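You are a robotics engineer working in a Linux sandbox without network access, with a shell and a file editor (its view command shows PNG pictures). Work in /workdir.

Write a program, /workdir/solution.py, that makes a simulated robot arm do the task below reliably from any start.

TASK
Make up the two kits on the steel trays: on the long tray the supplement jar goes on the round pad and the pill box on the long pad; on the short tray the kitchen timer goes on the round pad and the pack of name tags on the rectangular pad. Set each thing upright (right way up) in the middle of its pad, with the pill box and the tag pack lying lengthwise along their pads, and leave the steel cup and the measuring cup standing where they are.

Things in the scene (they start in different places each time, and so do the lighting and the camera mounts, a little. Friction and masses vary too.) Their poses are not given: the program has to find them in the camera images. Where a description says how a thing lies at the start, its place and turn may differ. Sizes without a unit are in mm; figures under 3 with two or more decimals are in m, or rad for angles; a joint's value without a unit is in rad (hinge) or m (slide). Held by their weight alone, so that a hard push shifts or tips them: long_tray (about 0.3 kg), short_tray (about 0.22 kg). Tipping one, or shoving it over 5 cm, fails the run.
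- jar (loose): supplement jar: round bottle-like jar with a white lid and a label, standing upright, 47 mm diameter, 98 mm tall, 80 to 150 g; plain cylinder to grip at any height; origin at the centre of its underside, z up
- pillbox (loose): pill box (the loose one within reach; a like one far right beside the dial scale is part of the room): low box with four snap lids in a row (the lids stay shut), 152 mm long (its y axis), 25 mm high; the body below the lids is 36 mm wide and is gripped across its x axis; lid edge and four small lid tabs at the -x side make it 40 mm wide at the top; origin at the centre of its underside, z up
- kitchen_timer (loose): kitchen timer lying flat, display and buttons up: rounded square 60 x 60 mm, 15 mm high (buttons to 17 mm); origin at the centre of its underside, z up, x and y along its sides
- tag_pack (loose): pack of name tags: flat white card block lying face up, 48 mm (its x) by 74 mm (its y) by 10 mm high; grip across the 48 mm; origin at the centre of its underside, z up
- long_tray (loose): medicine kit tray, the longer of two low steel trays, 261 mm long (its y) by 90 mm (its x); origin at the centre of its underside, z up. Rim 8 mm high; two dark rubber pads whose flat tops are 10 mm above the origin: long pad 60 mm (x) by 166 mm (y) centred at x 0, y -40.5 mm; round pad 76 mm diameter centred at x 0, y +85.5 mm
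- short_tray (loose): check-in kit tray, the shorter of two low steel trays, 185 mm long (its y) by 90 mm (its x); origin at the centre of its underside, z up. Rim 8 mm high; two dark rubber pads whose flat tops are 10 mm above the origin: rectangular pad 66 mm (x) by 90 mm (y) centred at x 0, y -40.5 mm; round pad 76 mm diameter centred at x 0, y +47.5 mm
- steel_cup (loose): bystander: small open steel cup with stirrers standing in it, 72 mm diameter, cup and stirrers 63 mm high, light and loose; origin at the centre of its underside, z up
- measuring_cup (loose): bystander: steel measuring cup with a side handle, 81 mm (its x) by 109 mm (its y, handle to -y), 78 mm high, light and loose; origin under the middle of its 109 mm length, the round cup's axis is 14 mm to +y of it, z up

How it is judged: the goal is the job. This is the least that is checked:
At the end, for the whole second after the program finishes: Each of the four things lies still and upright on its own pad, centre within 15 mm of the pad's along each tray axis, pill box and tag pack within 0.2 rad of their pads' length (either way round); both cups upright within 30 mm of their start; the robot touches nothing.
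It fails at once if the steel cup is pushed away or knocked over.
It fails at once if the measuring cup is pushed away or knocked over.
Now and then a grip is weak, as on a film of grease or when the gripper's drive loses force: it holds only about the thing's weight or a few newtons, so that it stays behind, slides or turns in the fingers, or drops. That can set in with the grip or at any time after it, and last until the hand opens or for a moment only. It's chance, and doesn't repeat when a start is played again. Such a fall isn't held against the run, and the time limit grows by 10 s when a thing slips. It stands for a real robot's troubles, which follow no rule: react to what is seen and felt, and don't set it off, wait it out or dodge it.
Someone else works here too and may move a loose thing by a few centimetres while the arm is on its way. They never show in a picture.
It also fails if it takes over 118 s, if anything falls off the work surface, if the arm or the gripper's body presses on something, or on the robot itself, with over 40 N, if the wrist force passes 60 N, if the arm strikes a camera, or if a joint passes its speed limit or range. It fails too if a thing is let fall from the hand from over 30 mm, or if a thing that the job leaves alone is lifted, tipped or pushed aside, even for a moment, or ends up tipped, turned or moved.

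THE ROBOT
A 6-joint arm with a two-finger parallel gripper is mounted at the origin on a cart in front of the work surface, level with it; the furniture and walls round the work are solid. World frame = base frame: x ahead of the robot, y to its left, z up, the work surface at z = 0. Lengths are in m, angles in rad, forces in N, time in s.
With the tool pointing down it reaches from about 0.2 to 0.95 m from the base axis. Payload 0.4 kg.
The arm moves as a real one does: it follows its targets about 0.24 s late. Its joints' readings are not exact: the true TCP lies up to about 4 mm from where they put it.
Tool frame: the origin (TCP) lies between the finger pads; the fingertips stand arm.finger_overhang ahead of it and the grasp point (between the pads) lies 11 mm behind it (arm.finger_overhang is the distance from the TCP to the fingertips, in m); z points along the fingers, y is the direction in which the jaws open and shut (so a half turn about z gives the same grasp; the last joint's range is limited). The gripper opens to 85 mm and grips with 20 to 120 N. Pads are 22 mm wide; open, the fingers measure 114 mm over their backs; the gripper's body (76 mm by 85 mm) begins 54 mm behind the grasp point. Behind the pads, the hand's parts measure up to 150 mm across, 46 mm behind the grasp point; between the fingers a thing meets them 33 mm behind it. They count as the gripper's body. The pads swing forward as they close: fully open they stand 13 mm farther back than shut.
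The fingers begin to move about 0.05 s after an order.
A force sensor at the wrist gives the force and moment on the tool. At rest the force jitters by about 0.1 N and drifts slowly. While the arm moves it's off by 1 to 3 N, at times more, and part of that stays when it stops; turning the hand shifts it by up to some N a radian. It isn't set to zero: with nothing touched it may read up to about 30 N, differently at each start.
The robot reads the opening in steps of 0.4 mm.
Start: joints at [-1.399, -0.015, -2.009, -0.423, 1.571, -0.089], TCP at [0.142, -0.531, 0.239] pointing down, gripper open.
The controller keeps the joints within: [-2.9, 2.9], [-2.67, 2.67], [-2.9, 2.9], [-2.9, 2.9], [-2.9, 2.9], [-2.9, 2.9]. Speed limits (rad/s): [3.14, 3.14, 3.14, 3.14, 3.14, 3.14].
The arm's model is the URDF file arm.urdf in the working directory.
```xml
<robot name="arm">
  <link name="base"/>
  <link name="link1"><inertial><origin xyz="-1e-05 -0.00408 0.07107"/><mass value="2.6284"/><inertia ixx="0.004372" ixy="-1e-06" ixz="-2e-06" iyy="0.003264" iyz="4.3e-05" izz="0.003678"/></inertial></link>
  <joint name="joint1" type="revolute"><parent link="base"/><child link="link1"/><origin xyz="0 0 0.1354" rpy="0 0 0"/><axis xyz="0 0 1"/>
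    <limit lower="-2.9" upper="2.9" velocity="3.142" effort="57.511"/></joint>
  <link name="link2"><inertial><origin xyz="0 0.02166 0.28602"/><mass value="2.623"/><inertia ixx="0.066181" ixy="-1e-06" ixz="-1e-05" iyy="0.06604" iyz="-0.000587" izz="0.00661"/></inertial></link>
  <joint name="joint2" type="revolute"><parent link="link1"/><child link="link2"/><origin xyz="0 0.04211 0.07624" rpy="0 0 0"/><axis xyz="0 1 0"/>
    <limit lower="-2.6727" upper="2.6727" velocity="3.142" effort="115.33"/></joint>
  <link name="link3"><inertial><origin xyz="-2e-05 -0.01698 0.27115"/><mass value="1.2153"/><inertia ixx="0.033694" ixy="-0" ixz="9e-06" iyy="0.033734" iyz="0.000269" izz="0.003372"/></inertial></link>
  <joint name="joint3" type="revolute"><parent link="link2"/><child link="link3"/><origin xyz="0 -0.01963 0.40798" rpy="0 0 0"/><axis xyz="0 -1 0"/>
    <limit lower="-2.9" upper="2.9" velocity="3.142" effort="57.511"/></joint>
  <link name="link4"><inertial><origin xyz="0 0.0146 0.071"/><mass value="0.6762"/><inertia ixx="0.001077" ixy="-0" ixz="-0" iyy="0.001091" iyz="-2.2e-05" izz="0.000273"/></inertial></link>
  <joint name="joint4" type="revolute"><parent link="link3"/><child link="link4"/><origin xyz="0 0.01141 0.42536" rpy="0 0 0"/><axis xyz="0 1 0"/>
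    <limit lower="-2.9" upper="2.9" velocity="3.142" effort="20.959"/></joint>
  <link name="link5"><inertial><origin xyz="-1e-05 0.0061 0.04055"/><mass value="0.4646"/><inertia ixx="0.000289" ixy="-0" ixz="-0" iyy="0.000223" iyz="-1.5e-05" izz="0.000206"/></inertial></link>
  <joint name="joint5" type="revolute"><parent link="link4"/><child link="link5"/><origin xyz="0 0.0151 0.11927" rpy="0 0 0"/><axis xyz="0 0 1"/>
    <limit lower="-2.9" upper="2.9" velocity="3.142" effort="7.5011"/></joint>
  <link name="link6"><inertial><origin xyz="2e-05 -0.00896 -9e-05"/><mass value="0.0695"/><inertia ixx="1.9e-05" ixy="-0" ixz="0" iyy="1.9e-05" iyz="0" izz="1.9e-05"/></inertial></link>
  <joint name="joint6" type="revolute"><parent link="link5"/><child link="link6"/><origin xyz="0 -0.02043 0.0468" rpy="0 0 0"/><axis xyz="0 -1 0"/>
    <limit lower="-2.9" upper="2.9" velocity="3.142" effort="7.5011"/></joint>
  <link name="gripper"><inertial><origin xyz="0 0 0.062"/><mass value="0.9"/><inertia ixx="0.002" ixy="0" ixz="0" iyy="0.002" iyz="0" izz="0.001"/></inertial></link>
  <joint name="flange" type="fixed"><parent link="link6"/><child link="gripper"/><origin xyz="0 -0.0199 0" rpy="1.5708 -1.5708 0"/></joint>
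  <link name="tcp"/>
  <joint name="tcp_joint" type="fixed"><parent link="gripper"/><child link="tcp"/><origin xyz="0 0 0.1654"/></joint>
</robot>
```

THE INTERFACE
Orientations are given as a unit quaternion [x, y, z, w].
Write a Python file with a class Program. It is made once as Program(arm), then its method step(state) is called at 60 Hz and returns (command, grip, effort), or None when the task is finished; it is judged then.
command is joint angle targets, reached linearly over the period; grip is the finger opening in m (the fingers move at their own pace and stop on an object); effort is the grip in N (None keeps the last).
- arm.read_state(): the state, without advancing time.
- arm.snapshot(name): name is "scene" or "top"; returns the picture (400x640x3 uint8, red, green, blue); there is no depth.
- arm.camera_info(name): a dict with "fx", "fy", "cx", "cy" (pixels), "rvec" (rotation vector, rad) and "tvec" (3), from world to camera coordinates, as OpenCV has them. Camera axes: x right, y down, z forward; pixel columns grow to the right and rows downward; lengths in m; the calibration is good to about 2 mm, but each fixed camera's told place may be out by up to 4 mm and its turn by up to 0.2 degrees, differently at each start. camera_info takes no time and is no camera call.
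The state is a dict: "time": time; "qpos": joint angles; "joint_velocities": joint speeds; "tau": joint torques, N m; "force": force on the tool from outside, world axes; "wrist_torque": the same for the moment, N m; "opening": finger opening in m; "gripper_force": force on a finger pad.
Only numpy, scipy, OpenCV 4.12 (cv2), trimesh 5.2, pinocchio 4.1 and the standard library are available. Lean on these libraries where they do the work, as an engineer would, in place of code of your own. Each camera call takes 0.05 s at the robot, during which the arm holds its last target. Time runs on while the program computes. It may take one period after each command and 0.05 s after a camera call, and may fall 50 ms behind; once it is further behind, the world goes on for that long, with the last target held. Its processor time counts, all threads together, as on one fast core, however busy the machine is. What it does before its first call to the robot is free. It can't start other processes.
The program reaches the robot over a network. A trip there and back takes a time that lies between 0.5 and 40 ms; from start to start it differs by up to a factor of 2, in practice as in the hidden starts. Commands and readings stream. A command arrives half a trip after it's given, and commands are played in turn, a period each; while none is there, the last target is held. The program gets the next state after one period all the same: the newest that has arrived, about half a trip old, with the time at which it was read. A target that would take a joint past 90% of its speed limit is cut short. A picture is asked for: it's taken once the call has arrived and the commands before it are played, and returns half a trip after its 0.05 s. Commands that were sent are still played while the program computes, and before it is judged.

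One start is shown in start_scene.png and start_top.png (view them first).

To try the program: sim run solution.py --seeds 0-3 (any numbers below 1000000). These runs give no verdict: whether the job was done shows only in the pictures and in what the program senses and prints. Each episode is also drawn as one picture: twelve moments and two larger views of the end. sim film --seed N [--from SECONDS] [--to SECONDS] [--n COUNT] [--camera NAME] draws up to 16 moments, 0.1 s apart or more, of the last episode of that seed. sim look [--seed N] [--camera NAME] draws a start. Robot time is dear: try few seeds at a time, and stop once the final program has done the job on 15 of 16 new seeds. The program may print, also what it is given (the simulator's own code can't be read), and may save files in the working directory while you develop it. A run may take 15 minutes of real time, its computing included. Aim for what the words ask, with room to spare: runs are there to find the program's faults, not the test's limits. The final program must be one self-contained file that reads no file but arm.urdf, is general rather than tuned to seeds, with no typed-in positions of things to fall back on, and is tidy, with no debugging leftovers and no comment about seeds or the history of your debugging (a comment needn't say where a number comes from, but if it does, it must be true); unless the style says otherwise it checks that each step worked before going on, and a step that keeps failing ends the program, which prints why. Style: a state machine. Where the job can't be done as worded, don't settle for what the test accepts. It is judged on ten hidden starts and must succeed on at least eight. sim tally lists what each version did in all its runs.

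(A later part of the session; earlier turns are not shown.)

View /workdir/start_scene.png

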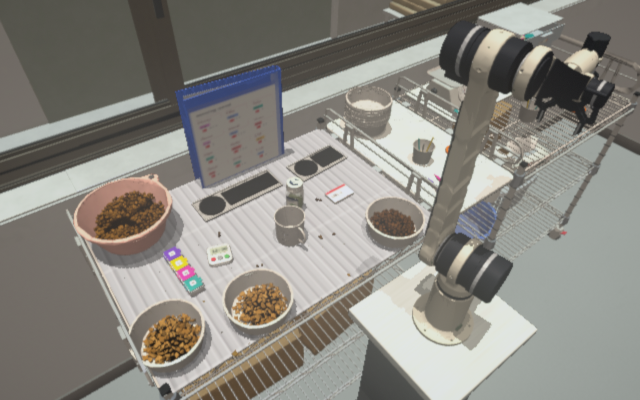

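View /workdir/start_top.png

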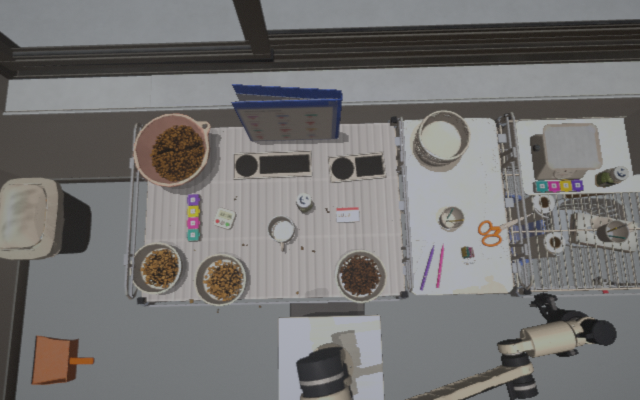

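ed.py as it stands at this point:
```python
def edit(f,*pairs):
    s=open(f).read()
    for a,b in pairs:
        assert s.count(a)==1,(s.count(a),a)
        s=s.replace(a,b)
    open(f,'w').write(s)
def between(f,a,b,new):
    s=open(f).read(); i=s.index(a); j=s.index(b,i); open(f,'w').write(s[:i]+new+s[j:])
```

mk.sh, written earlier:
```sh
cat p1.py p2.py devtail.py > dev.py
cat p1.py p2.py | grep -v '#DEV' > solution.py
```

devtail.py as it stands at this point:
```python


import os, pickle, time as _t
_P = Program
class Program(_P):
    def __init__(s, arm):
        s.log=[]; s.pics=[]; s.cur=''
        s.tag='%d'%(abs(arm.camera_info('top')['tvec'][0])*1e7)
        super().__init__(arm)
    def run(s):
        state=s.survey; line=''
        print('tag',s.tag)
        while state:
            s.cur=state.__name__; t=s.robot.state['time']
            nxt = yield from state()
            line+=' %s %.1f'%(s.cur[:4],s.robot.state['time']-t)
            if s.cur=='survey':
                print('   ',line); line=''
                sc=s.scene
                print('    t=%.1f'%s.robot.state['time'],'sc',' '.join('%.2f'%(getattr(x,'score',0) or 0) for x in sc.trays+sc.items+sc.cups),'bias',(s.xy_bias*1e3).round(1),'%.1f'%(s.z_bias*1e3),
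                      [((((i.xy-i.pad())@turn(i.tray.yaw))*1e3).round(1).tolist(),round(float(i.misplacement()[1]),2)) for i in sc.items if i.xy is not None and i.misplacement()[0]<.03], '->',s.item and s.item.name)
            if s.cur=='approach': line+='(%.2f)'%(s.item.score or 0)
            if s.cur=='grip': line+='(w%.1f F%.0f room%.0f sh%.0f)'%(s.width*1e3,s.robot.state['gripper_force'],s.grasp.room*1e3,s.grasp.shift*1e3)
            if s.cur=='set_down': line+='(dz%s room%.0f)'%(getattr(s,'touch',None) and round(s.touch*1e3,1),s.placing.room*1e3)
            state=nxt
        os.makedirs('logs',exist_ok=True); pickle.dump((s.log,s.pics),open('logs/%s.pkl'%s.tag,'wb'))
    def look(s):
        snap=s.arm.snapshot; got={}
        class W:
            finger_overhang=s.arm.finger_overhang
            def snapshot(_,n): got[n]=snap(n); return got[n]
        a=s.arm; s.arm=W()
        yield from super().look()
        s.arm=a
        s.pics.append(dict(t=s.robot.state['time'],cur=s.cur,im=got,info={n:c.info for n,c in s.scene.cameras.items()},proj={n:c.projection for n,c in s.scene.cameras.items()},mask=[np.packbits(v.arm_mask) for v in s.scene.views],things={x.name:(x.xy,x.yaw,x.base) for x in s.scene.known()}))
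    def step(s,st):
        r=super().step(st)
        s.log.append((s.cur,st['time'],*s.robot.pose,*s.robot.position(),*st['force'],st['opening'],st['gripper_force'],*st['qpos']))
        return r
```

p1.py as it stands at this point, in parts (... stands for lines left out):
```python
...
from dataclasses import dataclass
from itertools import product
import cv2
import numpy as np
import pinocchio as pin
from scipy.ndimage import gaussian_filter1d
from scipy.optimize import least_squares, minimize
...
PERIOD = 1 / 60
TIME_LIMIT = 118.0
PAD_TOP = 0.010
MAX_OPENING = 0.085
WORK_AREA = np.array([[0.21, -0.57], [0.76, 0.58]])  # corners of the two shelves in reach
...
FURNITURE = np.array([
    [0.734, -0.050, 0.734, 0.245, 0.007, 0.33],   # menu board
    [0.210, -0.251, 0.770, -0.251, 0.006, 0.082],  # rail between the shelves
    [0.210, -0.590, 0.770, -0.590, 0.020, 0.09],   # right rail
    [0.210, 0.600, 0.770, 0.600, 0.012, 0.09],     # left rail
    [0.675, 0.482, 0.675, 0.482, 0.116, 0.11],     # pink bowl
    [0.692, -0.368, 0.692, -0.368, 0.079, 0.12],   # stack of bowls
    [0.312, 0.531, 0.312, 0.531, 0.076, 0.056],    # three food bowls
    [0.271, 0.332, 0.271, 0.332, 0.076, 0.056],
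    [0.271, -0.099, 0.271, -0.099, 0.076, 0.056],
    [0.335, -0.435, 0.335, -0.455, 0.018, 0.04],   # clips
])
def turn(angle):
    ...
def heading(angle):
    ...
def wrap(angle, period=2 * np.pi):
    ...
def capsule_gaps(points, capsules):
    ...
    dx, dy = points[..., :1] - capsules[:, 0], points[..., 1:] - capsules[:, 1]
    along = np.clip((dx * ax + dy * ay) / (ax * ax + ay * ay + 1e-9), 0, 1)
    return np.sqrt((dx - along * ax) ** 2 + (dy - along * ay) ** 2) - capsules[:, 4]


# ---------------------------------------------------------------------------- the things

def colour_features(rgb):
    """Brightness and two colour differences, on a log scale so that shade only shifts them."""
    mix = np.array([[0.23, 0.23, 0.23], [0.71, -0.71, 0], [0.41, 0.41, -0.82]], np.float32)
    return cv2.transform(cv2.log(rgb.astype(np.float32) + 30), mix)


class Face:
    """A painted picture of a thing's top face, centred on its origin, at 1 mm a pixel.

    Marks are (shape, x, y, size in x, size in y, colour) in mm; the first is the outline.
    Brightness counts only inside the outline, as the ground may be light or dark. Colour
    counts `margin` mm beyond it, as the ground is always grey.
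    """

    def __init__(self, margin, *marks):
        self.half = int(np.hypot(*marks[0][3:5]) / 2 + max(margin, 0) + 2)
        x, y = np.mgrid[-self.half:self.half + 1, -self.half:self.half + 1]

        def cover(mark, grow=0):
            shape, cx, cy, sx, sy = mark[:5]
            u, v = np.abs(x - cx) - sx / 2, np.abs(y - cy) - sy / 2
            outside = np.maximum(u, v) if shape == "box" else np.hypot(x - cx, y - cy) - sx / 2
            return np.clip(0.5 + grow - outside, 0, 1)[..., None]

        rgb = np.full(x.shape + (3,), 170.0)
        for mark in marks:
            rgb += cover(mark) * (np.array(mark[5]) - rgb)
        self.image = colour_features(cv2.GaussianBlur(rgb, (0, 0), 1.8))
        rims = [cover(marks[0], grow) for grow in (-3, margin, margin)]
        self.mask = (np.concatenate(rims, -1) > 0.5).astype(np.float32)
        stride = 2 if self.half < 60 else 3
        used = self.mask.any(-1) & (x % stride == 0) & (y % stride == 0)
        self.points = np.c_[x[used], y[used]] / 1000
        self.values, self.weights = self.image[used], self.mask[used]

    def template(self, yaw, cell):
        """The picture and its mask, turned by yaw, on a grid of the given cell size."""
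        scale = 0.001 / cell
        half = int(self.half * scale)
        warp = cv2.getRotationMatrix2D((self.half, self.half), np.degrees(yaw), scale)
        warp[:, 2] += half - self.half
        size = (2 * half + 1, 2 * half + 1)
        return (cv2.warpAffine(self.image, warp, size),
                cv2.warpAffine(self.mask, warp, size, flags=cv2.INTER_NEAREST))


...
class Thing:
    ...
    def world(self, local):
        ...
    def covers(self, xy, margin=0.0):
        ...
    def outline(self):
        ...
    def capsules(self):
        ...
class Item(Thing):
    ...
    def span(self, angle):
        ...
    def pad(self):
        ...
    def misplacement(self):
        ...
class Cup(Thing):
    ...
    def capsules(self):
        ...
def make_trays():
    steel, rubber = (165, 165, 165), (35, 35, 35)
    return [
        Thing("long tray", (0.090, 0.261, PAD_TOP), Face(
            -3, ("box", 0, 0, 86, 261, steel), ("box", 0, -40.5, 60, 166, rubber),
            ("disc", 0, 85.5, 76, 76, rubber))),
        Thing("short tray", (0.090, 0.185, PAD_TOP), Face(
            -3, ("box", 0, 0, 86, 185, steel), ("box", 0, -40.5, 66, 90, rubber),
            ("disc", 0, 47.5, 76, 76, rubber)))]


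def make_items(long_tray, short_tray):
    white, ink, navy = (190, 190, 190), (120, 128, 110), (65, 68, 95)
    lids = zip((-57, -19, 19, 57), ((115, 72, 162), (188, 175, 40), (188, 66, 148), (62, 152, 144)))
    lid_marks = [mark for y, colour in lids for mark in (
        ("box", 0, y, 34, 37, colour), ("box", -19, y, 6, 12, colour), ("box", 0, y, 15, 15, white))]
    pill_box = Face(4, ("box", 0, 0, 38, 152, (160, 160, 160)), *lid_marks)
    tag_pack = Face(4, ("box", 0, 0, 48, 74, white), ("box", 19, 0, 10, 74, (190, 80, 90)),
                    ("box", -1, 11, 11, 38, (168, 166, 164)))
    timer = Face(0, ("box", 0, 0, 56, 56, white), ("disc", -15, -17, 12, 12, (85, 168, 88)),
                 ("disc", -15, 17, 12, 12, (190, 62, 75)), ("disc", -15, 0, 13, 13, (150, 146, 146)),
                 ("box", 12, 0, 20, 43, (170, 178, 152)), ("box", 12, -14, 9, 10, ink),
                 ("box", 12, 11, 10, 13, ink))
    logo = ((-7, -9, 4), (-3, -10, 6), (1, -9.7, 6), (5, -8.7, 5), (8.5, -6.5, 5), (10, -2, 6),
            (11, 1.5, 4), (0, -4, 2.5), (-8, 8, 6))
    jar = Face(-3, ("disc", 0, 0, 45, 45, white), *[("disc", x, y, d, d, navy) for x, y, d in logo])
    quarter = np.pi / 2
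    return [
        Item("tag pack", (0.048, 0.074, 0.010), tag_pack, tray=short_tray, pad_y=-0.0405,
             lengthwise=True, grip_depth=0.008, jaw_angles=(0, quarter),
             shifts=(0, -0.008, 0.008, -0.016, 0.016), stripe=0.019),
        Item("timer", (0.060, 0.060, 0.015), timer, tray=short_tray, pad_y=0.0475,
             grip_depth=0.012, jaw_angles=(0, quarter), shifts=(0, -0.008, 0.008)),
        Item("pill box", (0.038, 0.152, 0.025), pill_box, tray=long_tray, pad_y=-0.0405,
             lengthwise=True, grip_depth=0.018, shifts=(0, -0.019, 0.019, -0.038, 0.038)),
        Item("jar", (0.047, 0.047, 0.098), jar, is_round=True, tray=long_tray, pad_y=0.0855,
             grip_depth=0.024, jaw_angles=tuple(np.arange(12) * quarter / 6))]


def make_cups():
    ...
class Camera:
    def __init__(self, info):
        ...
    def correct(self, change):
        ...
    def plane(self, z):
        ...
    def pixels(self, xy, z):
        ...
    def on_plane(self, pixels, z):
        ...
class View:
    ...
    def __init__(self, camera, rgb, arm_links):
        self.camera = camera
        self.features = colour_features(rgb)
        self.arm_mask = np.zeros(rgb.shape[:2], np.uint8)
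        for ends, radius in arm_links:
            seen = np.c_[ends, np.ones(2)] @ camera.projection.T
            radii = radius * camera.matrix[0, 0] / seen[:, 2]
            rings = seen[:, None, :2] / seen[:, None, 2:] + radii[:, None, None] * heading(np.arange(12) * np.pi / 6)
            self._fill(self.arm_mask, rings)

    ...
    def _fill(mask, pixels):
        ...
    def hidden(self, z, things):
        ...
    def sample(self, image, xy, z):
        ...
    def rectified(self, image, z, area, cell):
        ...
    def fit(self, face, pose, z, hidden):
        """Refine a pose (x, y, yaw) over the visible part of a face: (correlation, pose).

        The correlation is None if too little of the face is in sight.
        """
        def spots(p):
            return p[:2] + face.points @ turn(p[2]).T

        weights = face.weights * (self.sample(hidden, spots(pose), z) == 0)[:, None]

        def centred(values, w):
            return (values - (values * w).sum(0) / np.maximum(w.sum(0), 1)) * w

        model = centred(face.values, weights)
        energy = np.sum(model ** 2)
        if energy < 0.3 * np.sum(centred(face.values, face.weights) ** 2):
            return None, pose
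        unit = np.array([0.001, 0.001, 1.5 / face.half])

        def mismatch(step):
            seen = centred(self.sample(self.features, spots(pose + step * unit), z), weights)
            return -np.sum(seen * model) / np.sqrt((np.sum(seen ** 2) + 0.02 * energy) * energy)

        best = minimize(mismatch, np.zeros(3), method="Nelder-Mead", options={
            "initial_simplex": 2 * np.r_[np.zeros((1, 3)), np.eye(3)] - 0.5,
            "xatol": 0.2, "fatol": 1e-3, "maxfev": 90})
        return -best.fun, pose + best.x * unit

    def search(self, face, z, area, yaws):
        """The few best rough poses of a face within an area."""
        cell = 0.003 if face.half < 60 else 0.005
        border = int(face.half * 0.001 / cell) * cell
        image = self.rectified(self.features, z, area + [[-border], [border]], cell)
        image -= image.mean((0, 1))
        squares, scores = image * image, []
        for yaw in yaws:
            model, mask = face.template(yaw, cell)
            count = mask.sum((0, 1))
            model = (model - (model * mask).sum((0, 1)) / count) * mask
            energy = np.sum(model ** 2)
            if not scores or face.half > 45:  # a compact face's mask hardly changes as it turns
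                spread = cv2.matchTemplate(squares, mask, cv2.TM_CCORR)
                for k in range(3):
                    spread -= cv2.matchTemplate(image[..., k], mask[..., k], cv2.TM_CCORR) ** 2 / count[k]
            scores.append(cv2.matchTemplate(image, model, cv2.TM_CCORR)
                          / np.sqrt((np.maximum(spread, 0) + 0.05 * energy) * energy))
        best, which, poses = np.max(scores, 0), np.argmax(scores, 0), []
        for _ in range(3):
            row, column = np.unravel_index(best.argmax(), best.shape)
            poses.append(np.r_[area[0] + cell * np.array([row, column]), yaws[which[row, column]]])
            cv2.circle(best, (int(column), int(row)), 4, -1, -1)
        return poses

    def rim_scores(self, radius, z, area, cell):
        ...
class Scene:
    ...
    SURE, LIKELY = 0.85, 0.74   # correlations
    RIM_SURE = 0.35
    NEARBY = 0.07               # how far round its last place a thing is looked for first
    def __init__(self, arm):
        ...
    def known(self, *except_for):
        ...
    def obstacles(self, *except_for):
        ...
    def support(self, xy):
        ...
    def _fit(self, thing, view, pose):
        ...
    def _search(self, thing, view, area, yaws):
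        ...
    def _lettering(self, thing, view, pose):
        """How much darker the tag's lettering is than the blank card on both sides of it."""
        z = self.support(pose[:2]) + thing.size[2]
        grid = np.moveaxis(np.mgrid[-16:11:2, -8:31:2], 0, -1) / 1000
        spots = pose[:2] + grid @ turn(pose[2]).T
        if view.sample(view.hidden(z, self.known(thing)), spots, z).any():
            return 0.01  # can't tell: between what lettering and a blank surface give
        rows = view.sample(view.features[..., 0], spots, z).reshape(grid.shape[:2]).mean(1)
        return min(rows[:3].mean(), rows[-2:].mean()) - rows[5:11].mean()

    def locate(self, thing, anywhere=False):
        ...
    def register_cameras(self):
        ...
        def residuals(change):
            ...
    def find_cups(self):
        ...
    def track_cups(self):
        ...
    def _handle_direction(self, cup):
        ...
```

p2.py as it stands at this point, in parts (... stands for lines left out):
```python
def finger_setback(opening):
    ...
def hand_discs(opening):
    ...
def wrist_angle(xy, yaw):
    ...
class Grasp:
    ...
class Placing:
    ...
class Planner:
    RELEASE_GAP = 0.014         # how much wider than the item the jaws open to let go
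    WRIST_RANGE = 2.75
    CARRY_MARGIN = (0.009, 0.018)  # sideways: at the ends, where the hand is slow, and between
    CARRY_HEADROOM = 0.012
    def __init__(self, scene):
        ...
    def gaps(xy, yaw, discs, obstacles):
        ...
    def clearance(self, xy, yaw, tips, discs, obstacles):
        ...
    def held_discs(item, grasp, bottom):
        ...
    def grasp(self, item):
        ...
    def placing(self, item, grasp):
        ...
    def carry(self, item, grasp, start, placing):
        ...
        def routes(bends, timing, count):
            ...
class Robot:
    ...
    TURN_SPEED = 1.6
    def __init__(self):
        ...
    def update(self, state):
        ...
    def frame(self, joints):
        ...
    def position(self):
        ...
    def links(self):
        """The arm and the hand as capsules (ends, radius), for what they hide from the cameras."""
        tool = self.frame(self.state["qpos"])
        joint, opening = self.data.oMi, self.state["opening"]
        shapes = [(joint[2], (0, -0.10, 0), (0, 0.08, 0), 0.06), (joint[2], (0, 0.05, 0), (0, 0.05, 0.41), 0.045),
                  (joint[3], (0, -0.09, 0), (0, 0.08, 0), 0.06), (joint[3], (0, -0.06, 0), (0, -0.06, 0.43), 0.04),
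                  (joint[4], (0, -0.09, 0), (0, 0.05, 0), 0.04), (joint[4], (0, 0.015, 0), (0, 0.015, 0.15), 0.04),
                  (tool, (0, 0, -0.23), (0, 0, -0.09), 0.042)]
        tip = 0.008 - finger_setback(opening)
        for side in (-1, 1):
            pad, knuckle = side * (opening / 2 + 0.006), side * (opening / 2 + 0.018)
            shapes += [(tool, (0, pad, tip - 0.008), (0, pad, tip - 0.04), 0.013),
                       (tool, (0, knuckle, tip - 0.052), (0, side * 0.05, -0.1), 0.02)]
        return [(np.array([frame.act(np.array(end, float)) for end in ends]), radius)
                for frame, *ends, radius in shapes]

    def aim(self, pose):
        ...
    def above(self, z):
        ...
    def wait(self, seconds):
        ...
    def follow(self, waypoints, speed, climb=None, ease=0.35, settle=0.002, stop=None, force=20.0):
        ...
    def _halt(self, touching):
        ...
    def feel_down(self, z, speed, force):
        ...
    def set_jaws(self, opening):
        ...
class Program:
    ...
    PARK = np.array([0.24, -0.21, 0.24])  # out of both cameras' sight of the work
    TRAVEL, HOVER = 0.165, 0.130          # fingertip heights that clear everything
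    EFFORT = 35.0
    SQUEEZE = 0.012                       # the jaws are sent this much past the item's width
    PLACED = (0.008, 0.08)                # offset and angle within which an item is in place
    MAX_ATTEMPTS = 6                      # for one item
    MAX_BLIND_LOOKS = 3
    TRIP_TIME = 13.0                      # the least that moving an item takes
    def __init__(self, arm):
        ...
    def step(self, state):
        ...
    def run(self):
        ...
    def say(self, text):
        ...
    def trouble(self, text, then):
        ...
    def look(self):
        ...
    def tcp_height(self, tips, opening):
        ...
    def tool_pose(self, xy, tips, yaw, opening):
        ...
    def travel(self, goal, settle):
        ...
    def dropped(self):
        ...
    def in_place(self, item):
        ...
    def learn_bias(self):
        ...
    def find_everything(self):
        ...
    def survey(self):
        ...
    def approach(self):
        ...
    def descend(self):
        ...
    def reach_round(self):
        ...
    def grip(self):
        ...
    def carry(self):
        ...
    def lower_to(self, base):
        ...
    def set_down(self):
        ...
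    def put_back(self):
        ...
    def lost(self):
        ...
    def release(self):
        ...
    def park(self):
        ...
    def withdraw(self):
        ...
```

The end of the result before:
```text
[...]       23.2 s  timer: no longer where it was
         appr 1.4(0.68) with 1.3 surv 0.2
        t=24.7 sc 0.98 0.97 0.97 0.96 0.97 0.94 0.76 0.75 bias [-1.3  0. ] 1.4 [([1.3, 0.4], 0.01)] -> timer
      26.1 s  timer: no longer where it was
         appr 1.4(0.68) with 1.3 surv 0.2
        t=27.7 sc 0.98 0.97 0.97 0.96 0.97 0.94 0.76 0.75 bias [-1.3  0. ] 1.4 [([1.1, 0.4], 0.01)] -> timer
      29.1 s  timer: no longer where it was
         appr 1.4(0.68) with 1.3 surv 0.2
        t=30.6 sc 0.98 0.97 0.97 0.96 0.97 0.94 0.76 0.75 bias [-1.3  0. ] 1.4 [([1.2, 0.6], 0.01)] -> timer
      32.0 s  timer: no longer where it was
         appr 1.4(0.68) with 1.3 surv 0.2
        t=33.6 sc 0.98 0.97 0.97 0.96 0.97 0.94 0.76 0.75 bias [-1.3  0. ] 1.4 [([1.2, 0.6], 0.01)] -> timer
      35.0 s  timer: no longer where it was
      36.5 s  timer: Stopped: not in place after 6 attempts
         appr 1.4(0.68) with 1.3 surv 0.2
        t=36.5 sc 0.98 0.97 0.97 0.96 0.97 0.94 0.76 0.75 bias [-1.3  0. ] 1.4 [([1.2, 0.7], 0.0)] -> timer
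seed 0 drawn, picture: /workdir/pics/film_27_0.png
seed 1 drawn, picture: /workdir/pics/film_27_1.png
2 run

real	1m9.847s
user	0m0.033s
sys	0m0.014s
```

```bash
cd /workdir; cat > pv.py <<'E'
import pickle,sys,cv2,numpy as np
rows=[]
for a in sys.argv[1:]:
    tag,k=a.split(':'); p=pickle.load(open('logs/%s.pkl'%tag,'rb'))[1][int(k)]; r=[]
    for n,m,(y,x) in zip(('top','scene'),p['mask'],((110,150),(70,130))):
        im=cv2.resize(p['im'][n],None,fx=2.6,fy=2.6,interpolation=cv2.INTER_CUBIC)
        m=cv2.resize(np.unpackbits(m).reshape(400,640),None,fx=2.6,fy=2.6,interpolation=0)
        cv2.drawContours(im,cv2.findContours(m,cv2.RETR_LIST,1)[0],-1,(255,0,0))
        im=im[int(y*2.6):,int(x*2.6):][:560,:960].copy(); cv2.putText(im,'%s %s %.1f'%(a,p['cur'],p['t']),(5,20),0,.7,(255,255,0),2); r.append(im)
    rows.append(np.hstack(r))
cv2.imwrite('z.png',np.vstack(rows)[...,::-1])
E
python pv.py 214088:1 214088:2 125654:2 125654:5
```

View /workdir/z.png

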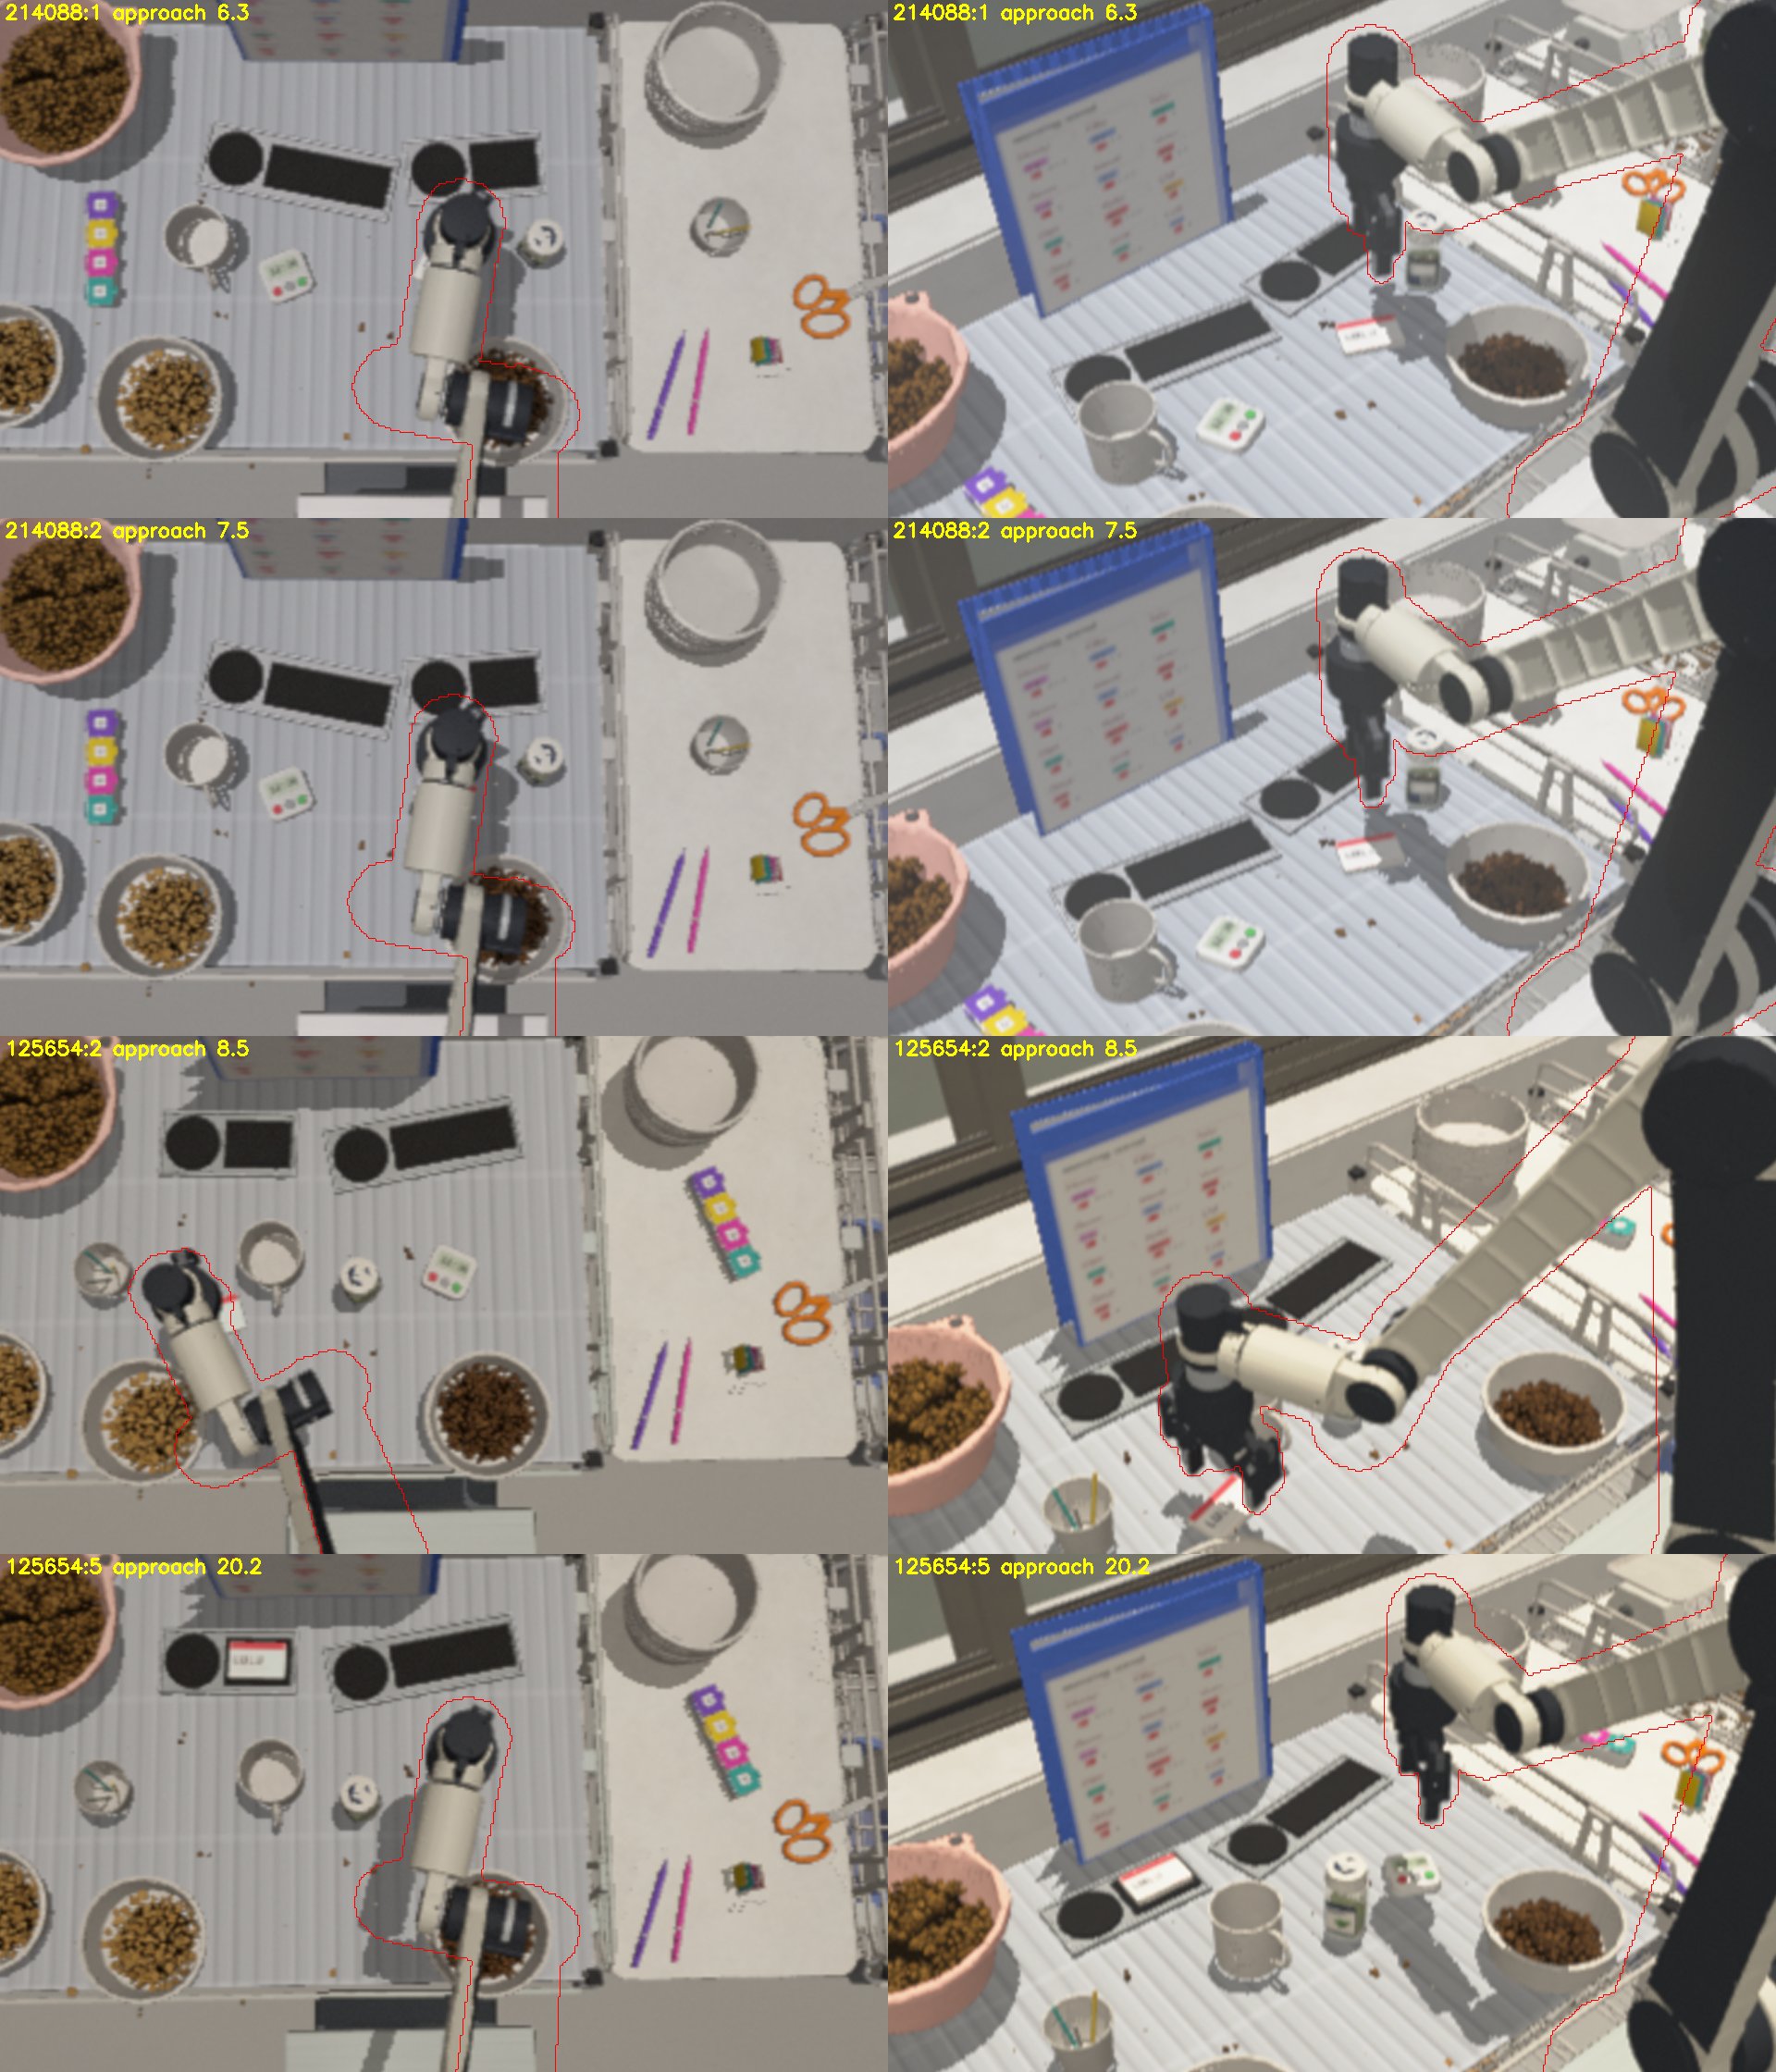

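```bash
cd /workdir; python - <<'E'
from ed import *
between('p1.py','def colour_features','class Face','''BRIGHTNESS, COLOUR, SPOTS = [0], [1, 2], [3]


def image_features(rgb, spot_size):
    """Brightness, two colour differences, and dark spots narrower than `spot_size` pixels.

    They are on a log scale, so that a shadow changes little but the brightness.
    """
    mix = np.array([[0.23, 0.23, 0.23], [0.71, -0.71, 0], [0.41, 0.41, -0.82]], np.float32)
    features = cv2.transform(cv2.log(rgb.astype(np.float32) + 20), mix)
    spots = cv2.morphologyEx(features[..., 0], cv2.MORPH_BLACKHAT, np.ones((spot_size, spot_size)))
    return np.dstack([features, spots])


''')
edit('p1.py',
("""    Brightness counts only inside the outline, as the ground may be light or dark. Colour
    counts `margin` mm beyond it, as the ground is always grey.""","""    It is matched on the given feature channels, out to `margin` mm beyond the outline."""),
("def __init__(self, margin, *marks):\n","def __init__(self, channels, margin, *marks):\n        self.channels = channels\n"),
("""        self.image = colour_features(cv2.GaussianBlur(rgb, (0, 0), 1.8))
        rims = [cover(marks[0], grow) for grow in (-3, margin, margin)]
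        self.mask = (np.concatenate(rims, -1) > 0.5).astype(np.float32)
""","""        self.image = image_features(cv2.GaussianBlur(rgb, (0, 0), 1.8), 15)[..., channels]
        self.mask = (cover(marks[0], margin)[..., 0] > 0.5).astype(np.float32)
"""),
("self.mask.any(-1) &","(self.mask > 0) &"),
("self.values, self.weights = self.image[used], self.mask[used]","self.values = self.image[used]"),
("(cv2.warpAffine(self.image, warp, size),","(np.atleast_3d(cv2.warpAffine(self.image, warp, size)),"),
('''            -3, ("box", 0, 0, 86, 261, steel), ("box", 0, -40.5, 60, 166, rubber),''','''            BRIGHTNESS, -3, ("box", 0, 0, 86, 261, steel), ("box", 0, -40.5, 60, 166, rubber),'''),
('''            -3, ("box", 0, 0, 86, 185,''','''            BRIGHTNESS, -3, ("box", 0, 0, 86, 185,'''),
("pill_box = Face(4,","pill_box = Face(COLOUR, 4,"),
('''Face(4, ("box", 0, 0, 48, 74, white), ("box", 19, 0, 10, 74, (190, 80, 90)),
                    ("box", -1, 11, 11, 38, (168, 166, 164)))''','''Face(COLOUR, 5, ("box", 0, 0, 48, 74, white), ("box", 19, 0, 10, 74, (190, 80, 90)))'''),
('''timer = Face(0, ("box", 0, 0, 56, 56, white), ''','''timer = Face(COLOUR + SPOTS, -3, ("box", 0, 0, 56, 56, white),\n                 '''),
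('''jar = Face(-3, ("disc", 0, 0, 45, 45, white), ''','''jar = Face(COLOUR + SPOTS, -4, ("disc", 0, 0, 45, 45, white),\n               '''),
("colour_features(rgb)\n        self.arm","image_features(rgb, 5)\n        self.arm"),
)
between('p1.py','        weights = face.weights','        unit =','''        visible = self.sample(hidden, spots(pose), z) == 0
        if not visible.any():
            return None, pose
        model = face.values[visible] - face.values[visible].mean(0)
        energy = np.sum(model ** 2)
        if energy < 0.3 * face.values.var(0).sum() * len(visible):
            return None, pose
''')
edit('p1.py',("""            seen = centred(self.sample(self.features, spots(pose + step * unit), z), weights)
""","""            seen = self.sample(self.features, spots(pose + step * unit)[visible], z)[:, face.channels]
            seen -= seen.mean(0)
"""))
between('p1.py','        image -= image.mean','            scores.append','''        image = np.ascontiguousarray((image - image.mean((0, 1)))[..., face.channels])
        squares, scores = np.sum(image ** 2, -1), []
        for yaw in yaws:
            model, mask = face.template(yaw, cell)
            model = (model - model[mask > 0].mean(0)) * mask[..., None]
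            energy = np.sum(model ** 2)
            if not scores or face.half > 45:  # a compact face's mask hardly changes as it turns
                spread = cv2.matchTemplate(squares, mask, cv2.TM_CCORR) - sum(
                    cv2.matchTemplate(plane, mask, cv2.TM_CCORR) ** 2 for plane in cv2.split(image)) / mask.sum()
''')
edit('p1.py',("""        rows = view.sample(view.features[..., 0], spots, z).reshape(grid.shape[:2]).mean(1)
        return min(rows[:3].mean(), rows[-2:].mean()) - rows[5:11].mean()""","""        rows = view.sample(view.features[..., 3], spots, z).reshape(grid.shape[:2]).mean(1)
        return rows[5:11].mean() - rows[:3].mean()"""))
edit('p2.py',("(joint[3], (0, -0.06, 0), (0, -0.06, 0.43), 0.04)","(joint[3], (0, -0.03, 0), (0, -0.03, 0.43), 0.04)"),("(0, -0.09, 0), (0, 0.05, 0), 0.04)","(0, -0.08, 0), (0, 0.02, 0), 0.038)"))
E
sh mk.sh
cat > t4.py <<'E'
import pickle,glob,time,sys
from dev import *
class A:
    finger_overhang=.008
    def __init__(s,d): s.d=d
    def camera_info(s,n): return s.d[n]
def load(p,prev):
    S=Scene(A(p['info']))
    for n,c in S.cameras.items(): c.projection=p['proj'][n]
    S.views=[View(S.cameras[n],p['im'][n],[]) for n in('top','scene')]
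    for v,m in zip(S.views,p['mask']): v.arm_mask=np.unpackbits(m).reshape(400,640)
    for t in S.trays+S.items+S.cups:
        if t.name in prev['things']: t.xy,t.yaw,t.base=prev['things'][t.name]
    return S
def fits(S):
    s=''
    for t in S.trays+S.items:
        s+=' |'
        for v in S.views:
            r=S._fit(t,v,np.r_[t.xy,t.yaw]) if t.xy is not None else [None]
            s+='     -     ' if r[0] is None else ' %.2f %.1f %2d'%(r[0],np.linalg.norm(r[1][:2]-t.xy)*1e3,abs(r[1][2]-t.yaw)*57)
    return s
if __name__=='__main__':
  for tag in sys.argv[1:]:
    if tag=='cap':
        for f in sorted(glob.glob('cap/*.pkl')):
            d=pickle.load(open(f,'rb')); P=Program(A({n:d[n][1] for n in('top','scene')})); S=P.scene; P.robot.update(d['st'])
            S.views=[View(S.cameras[n],d[n][0],P.robot.links()) for n in('top','scene')]
            t=time.process_time(); m=P.find_everything(); t=time.process_time()-t; g=S.items[0]
            print(f[4:6],fits(S),m,'%.1f'%t,' '.join('%.3f'%S._lettering(g,v,p) for v in S.views for p in (np.r_[g.xy,g.yaw],np.r_[g.world([.038,0]),g.yaw+np.pi])),'%.1f'%g.yaw)
        continue
    ps=pickle.load(open('logs/%s.pkl'%tag,'rb'))[1]
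    for k,p in enumerate(ps[1:],1): print('%2d'%k,p['cur'][:4],fits(load(p,p)))
E
python t4.py cap; python t4.py 214088 | head -6;  python t4.py 125654 | head -7
```

```text
00  | 0.98 0.1  0 0.96 1.5  0 | 0.97 0.1  0 0.95 1.0  0 | 0.97 0.1  0 0.97 1.3  0 | 0.96 0.1  0 0.94 1.6  0 | 0.97 0.0  0 0.93 0.7  0 | 0.94 0.1  1 0.91 0.9  2 [] 1.5 0.067 -0.002 0.065 -0.001 0.3
01  | 0.98 0.1  0 0.94 1.2  0 | 0.97 0.0  0 0.93 2.2  0 | 0.97 0.1  0 0.96 0.7  0 | 0.96 0.0  0 0.95 1.4  0 | 0.97 0.1  0 0.97 0.4  0 | 0.94 0.0  0 0.87 1.3  0 [] 1.5 0.068 0.004 0.064 -0.002 -0.5
02  | 0.95 0.2  0 0.94 1.5  0 | 0.98 0.2  0 0.96 1.8  0 | 0.97 0.2  0 0.95 0.7  0 | 0.95 0.1  0 0.96 1.3  0 | 0.97 0.1  0 0.96 0.2  0 | 0.95 0.1  1 0.90 0.9  1 [] 1.5 0.067 0.002 0.062 -0.004 -0.4
03  | 0.98 0.1  0 0.96 1.4  0 | 0.97 0.1  0 0.96 1.7  0 | 0.97 0.3  0 0.97 0.9  0 | 0.96 0.0  0 0.96 1.1  0 | 0.97 0.0  0 0.94 0.6  0 | 0.95 0.1  0 0.90 0.7  0 [] 1.5 0.069 -0.027 0.075 -0.084 -0.6
04  | 0.97 0.1  0 0.95 2.0  0 | 0.97 0.1  0 0.94 1.1  0 | 0.96 0.2  0 0.96 0.4  0 | 0.96 0.3  0 0.95 1.3  0 | 0.97 0.1  0 0.94 0.9  0 | 0.94 0.2  0 0.93 0.6  0 [] 1.4 0.021 -0.004 0.034 -0.001 0.3
05  | 0.97 0.1  0 0.97 1.4  0 | 0.97 0.0  0 0.96 1.5  0 | 0.95 0.1  0 0.95 1.3  0 | 0.95 0.1  0 0.95 1.3  0 | 0.97 0.1  0 0.93 0.6  0 | 0.93 0.0  0 0.94 0.3  0 [] 1.5 0.022 -0.002 0.027 -0.001 0.1
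06  | 0.97 0.0  0 0.96 1.3  0 | 0.97 0.2  0 0.94 1.4  0 | 0.96 0.0  0 0.97 1.0  0 | 0.96 0.0  0 0.96 1.7  0 | 0.96 0.0  0 0.93 0.7  0 | 0.94 0.0  0 0.90 1.4  5 [] 1.5 0.023 -0.000 0.039 -0.001 0.0
07  | 0.98 0.1  0 0.95 1.6  0 | 0.98 0.0  0 0.94 1.1  0 | 0.97 0.1  0 0.97 1.2  0 | 0.96 0.2  0 0.94 1.3  0 | 0.97 0.1  0 0.91 0.9  1 | 0.94 0.1  0 0.93 1.0  0 [] 1.4 0.040 0.002 0.040 0.002 -0.2
08  | 0.96 0.1  0 0.94 1.2  0 | 0.93 0.1  0 0.91 1.4  0 | 0.96 0.3  0 0.96 1.6  0 | 0.95 0.1  0 0.97 1.0  0 | 0.97 0.1  0 0.93 0.3  0 | 0.94 0.1  0 0.87 0.8  2 [] 1.5 0.027 -0.003 0.032 -0.002 -0.4
09  | 0.98 0.1  0 0.96 1.2  0 | 0.97 0.1  0 0.94 1.1  0 | 0.93 0.1  0 0.95 0.9  0 | 0.95 0.1  0 0.94 1.3  0 | 0.97 0.1  0 0.97 0.5  0 | 0.94 0.0  0 0.92 0.5  3 [] 1.5 0.028 -0.002 0.040 -0.000 0.4
10  | 0.97 0.1  0 0.93 1.2  0 | 0.97 0.2  0 0.91 1.5  0 | 0.97 0.6  0 0.97 1.0  0 | 0.95 0.2  0 0.93 1.6  0 | 0.96 0.1  0 0.97 0.4  0 | 0.95 0.2  0 0.93 1.2  3 [] 1.4 0.062 -0.001 0.065 -0.003 -0.4
11  | 0.95 0.1  0 0.93 1.5  0 | 0.98 0.1  0 0.96 1.6  0 | 0.97 0.1  0 0.97 0.1  0 | 0.96 0.0  0 0.95 1.2  0 | 0.97 0.1  0 0.93 0.6  0 | 0.96 0.0  0 0.94 1.1  1 [] 1.4 0.071 0.003 0.086 -0.007 0.6
12  | 0.98 0.1  0 0.93 2.6  0 | 0.98 0.0  0 0.93 1.0  0 | 0.97 0.1  0 0.96 0.8  0 | 0.95 0.1  0 0.94 1.8  0 | 0.97 0.1  0 0.97 0.4  0 | 0.95 0.0  0 0.91 0.4  3 [] 1.4 0.066 -0.000 0.071 -0.001 -0.1
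13  | 0.97 0.0  0 0.89 1.2  0 | 0.97 0.1  0 0.97 1.1  0 | 0.96 0.5  0 0.98 0.7  0 | 0.96 0.2  0 0.95 1.3  0 | 0.97 0.1  0 0.92 0.3  1 | 0.94 0.1  1 0.90 0.8  0 [] 1.4 0.041 0.003 0.060 -0.007 0.5
14  | 0.97 0.2  0 0.97 1.1  0 | 0.97 0.0  0 0.95 1.9  0 | 0.95 0.2  0 0.96 0.4  0 | 0.95 0.1  0 0.96 1.4  0 | 0.96 0.1  0 0.96 0.5  0 | 0.93 0.0  0 0.91 1.3  0 [] 1.4 0.020 0.000 0.028 -0.005 -0.2
15  | 0.97 0.1  0 0.97 1.6  0 | 0.97 0.1  0 0.96 1.4  0 | 0.97 0.2  0 0.97 0.5  0 | 0.95 0.1  0 0.94 1.4  0 | 0.97 0.1  0 0.96 0.5  0 | 0.95 0.0  0 0.92 1.0  1 [] 1.4 0.059 -0.001 0.078 -0.002 -0.2
16  | 0.97 0.1  0 0.95 1.5  0 | 0.97 0.1  0 0.95 1.2  0 | 0.97 0.2  0 0.97 1.5  0 | 0.96 0.1  0 0.94 1.0  0 | 0.97 0.0  0 0.97 0.4  0 | 0.93 0.0  0 0.90 1.2  8 [] 1.4 0.069 0.006 0.062 0.033 -0.4
17  | 0.97 0.2  0 0.97 1.5  0 | 0.97 0.1  0 0.95 1.7  0 | 0.95 0.0  0 0.96 1.1  0 | 0.95 0.2  0 0.95 1.7  0 | 0.97 0.1  0 0.97 0.3  0 | 0.94 0.0  0 0.89 0.9  2 [] 1.4 0.049 0.000 0.057 0.000 -0.3
18  | 0.97 0.1  0 0.96 1.3  0 | 0.96 0.1  0 0.97 1.8  0 | 0.97 0.2  0 0.97 0.4  0 | 0.95 0.1  0 0.95 1.4  0 | 0.97 0.1  0 0.93 0.6  0 | 0.94 0.0  0 0.91 0.6  3 [] 1.4 0.060 -0.001 0.087 -0.006 -0.6
19  | 0.97 0.1  0 0.96 1.4  0 | 0.97 0.1  0 0.96 1.2  0 | 0.96 0.1  0 0.97 1.8  0 | 0.96 0.1  0 0.97 1.4  0 | 0.97 0.1  0 0.93 0.4  0 | 0.94 0.1  0 0.95 0.5  2 [] 1.4 0.030 0.002 0.040 -0.005 0.3
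20  | 0.95 0.0  0 0.93 1.8  0 | 0.98 0.0  0 0.95 1.3  0 | 0.97 0.3  0 0.96 1.2  0 | 0.95 0.2  0 0.95 0.7  0 | 0.97 0.1  0 0.96 0.5  0 | 0.93 0.1  0 0.92 1.1  8 [] 1.4 0.068 0.002 0.062 -0.000 -0.3
21  | 0.96 0.0  0 0.96 1.5  0 | 0.96 0.0  0 0.94 1.2  0 | 0.97 0.0  0 0.96 1.3  0 | 0.95 0.2  0 0.96 1.7  0 | 0.97 0.1  0 0.93 0.7  0 | 0.95 0.1  0 0.87 1.2  4 [] 1.5 0.041 -0.011 0.031 0.061 0.0
22  | 0.98 0.1  0 0.94 1.9  0 | 0.97 0.1  0 0.94 1.5  0 | 0.96 0.1  0 0.96 0.9  0 | 0.96 0.1  0 0.94 1.4  0 | 0.97 0.1  0 0.97 0.2  0 | 0.95 0.1  0 0.92 1.0  3 [] 1.4 0.027 0.000 0.044 -0.001 -0.1
23  | 0.97 0.1  0 0.94 1.6  0 | 0.96 0.1  0 0.91 0.9  0 | 0.98 0.1  0 0.96 1.1  0 | 0.96 0.0  0 0.96 0.7  0 | 0.97 0.0  0 0.97 0.7  0 | 0.94 0.0  0 0.92 1.1  0 [] 1.7 0.072 -0.005 0.069 -0.005 -0.6
 1 appr  | 0.98 0.0  0 0.94 1.3  0 | 0.97 0.2  0 0.94 2.0  0 |     -      0.95 0.9  0 | 0.96 0.1  0 0.95 1.4  1 | 0.97 0.0  0 0.97 0.3  0 | 0.94 0.1  0     -     
 2 appr  | 0.98 0.0  0 0.94 1.4  0 | 0.97 0.3  0 0.94 2.0  0 |     -      0.94 10.4  2 | 0.96 0.1  0 0.95 1.4  1 | 0.97 0.0  0 0.97 0.3  0 | 0.94 0.1  0     -     
 3 surv  | 0.98 0.0  0 0.94 1.4  0 | 0.97 0.1  0 0.93 1.9  0 | 0.97 10.9  2 0.96 11.1  3 | 0.96 0.1  0 0.95 1.4  1 | 0.97 0.2  0 0.97 0.3  0 | 0.94 0.1  0 0.87 1.5  1
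 4 appr  | 0.98 0.1  0 0.94 1.4  0 | 0.97 0.2  0 0.94 2.1  0 |     -      0.95 0.8  0 | 0.96 0.1  0 0.95 1.5  1 | 0.97 0.1  0 0.97 0.3  0 | 0.94 0.1  0     -     
 5 appr  | 0.98 0.1  0 0.94 1.4  0 | 0.97 0.2  0 0.94 2.2  0 |     -      0.94 10.4  2 | 0.96 0.0  0 0.95 1.6  1 | 0.97 0.1  0 0.97 0.3  0 | 0.94 0.1  0     -     
 6 surv  | 0.98 0.1  0 0.94 1.4  0 | 0.97 0.2  0 0.93 2.0  0 | 0.97 10.9  3 0.96 10.8  3 | 0.96 0.1  0 0.95 1.5  1 | 0.97 0.1  0 0.97 0.4  0 | 0.94 0.1  0 0.87 1.5  1
 1 appr  | 0.98 0.1  0     -      | 0.97 0.1  0 0.95 1.2  0 | 0.98 1.2  0 0.97 1.6  0 | 0.96 0.2  0     -      | 0.97 0.1  0     -      | 0.94 0.1  0     -     
 2 appr  | 0.98 0.1  0 0.96 1.8  0 | 0.97 0.1  0 0.95 1.1  0 |     -      0.96 1.7  1 | 0.96 0.1  0     -      | 0.97 0.1  0     -      | 0.94 0.1  0     -     
 3 carr  | 0.98 0.2  0 0.97 2.4  0 | 0.97 1.4  0 0.91 2.2  0 |     -          -      | 0.96 0.2  0 0.95 1.5  0 | 0.97 0.1  0     -      |     -      0.90 0.8  4
 4 surv  | 0.98 0.1  0 0.96 1.9  0 | 0.97 0.5  0 0.96 1.6  0 | 0.97 1.8  0 0.96 3.4  0 | 0.96 0.2  0 0.94 1.5  0 | 0.97 0.1  0 0.93 0.9  0 | 0.94 0.1  0 0.91 0.8  4
 5 appr  | 0.98 0.0  0 0.96 1.8  0 | 0.97 0.1  0 0.96 1.7  0 | 0.97 0.2  0 0.95 2.5  0 |     -      0.89 1.8  0 | 0.97 0.2  0     -      | 0.94 0.1  0 0.90 0.8  4
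 6 surv  | 0.98 0.0  0 0.96 1.8  0 | 0.97 0.1  0 0.96 1.6  0 | 0.97 0.2  0 0.96 2.0  0 | 0.96 0.2  0 0.94 1.5  0 | 0.97 0.2  0 0.93 0.9  0 | 0.94 0.1  0 0.91 0.8  4
 7 appr  | 0.98 0.0  0 0.96 1.8  0 | 0.97 0.0  0 0.96 1.6  0 | 0.97 0.2  0 0.95 2.5  0 |     -      0.88 1.6  0 | 0.97 0.0  0     -      | 0.94 0.1  0 0.89 1.1  4
```

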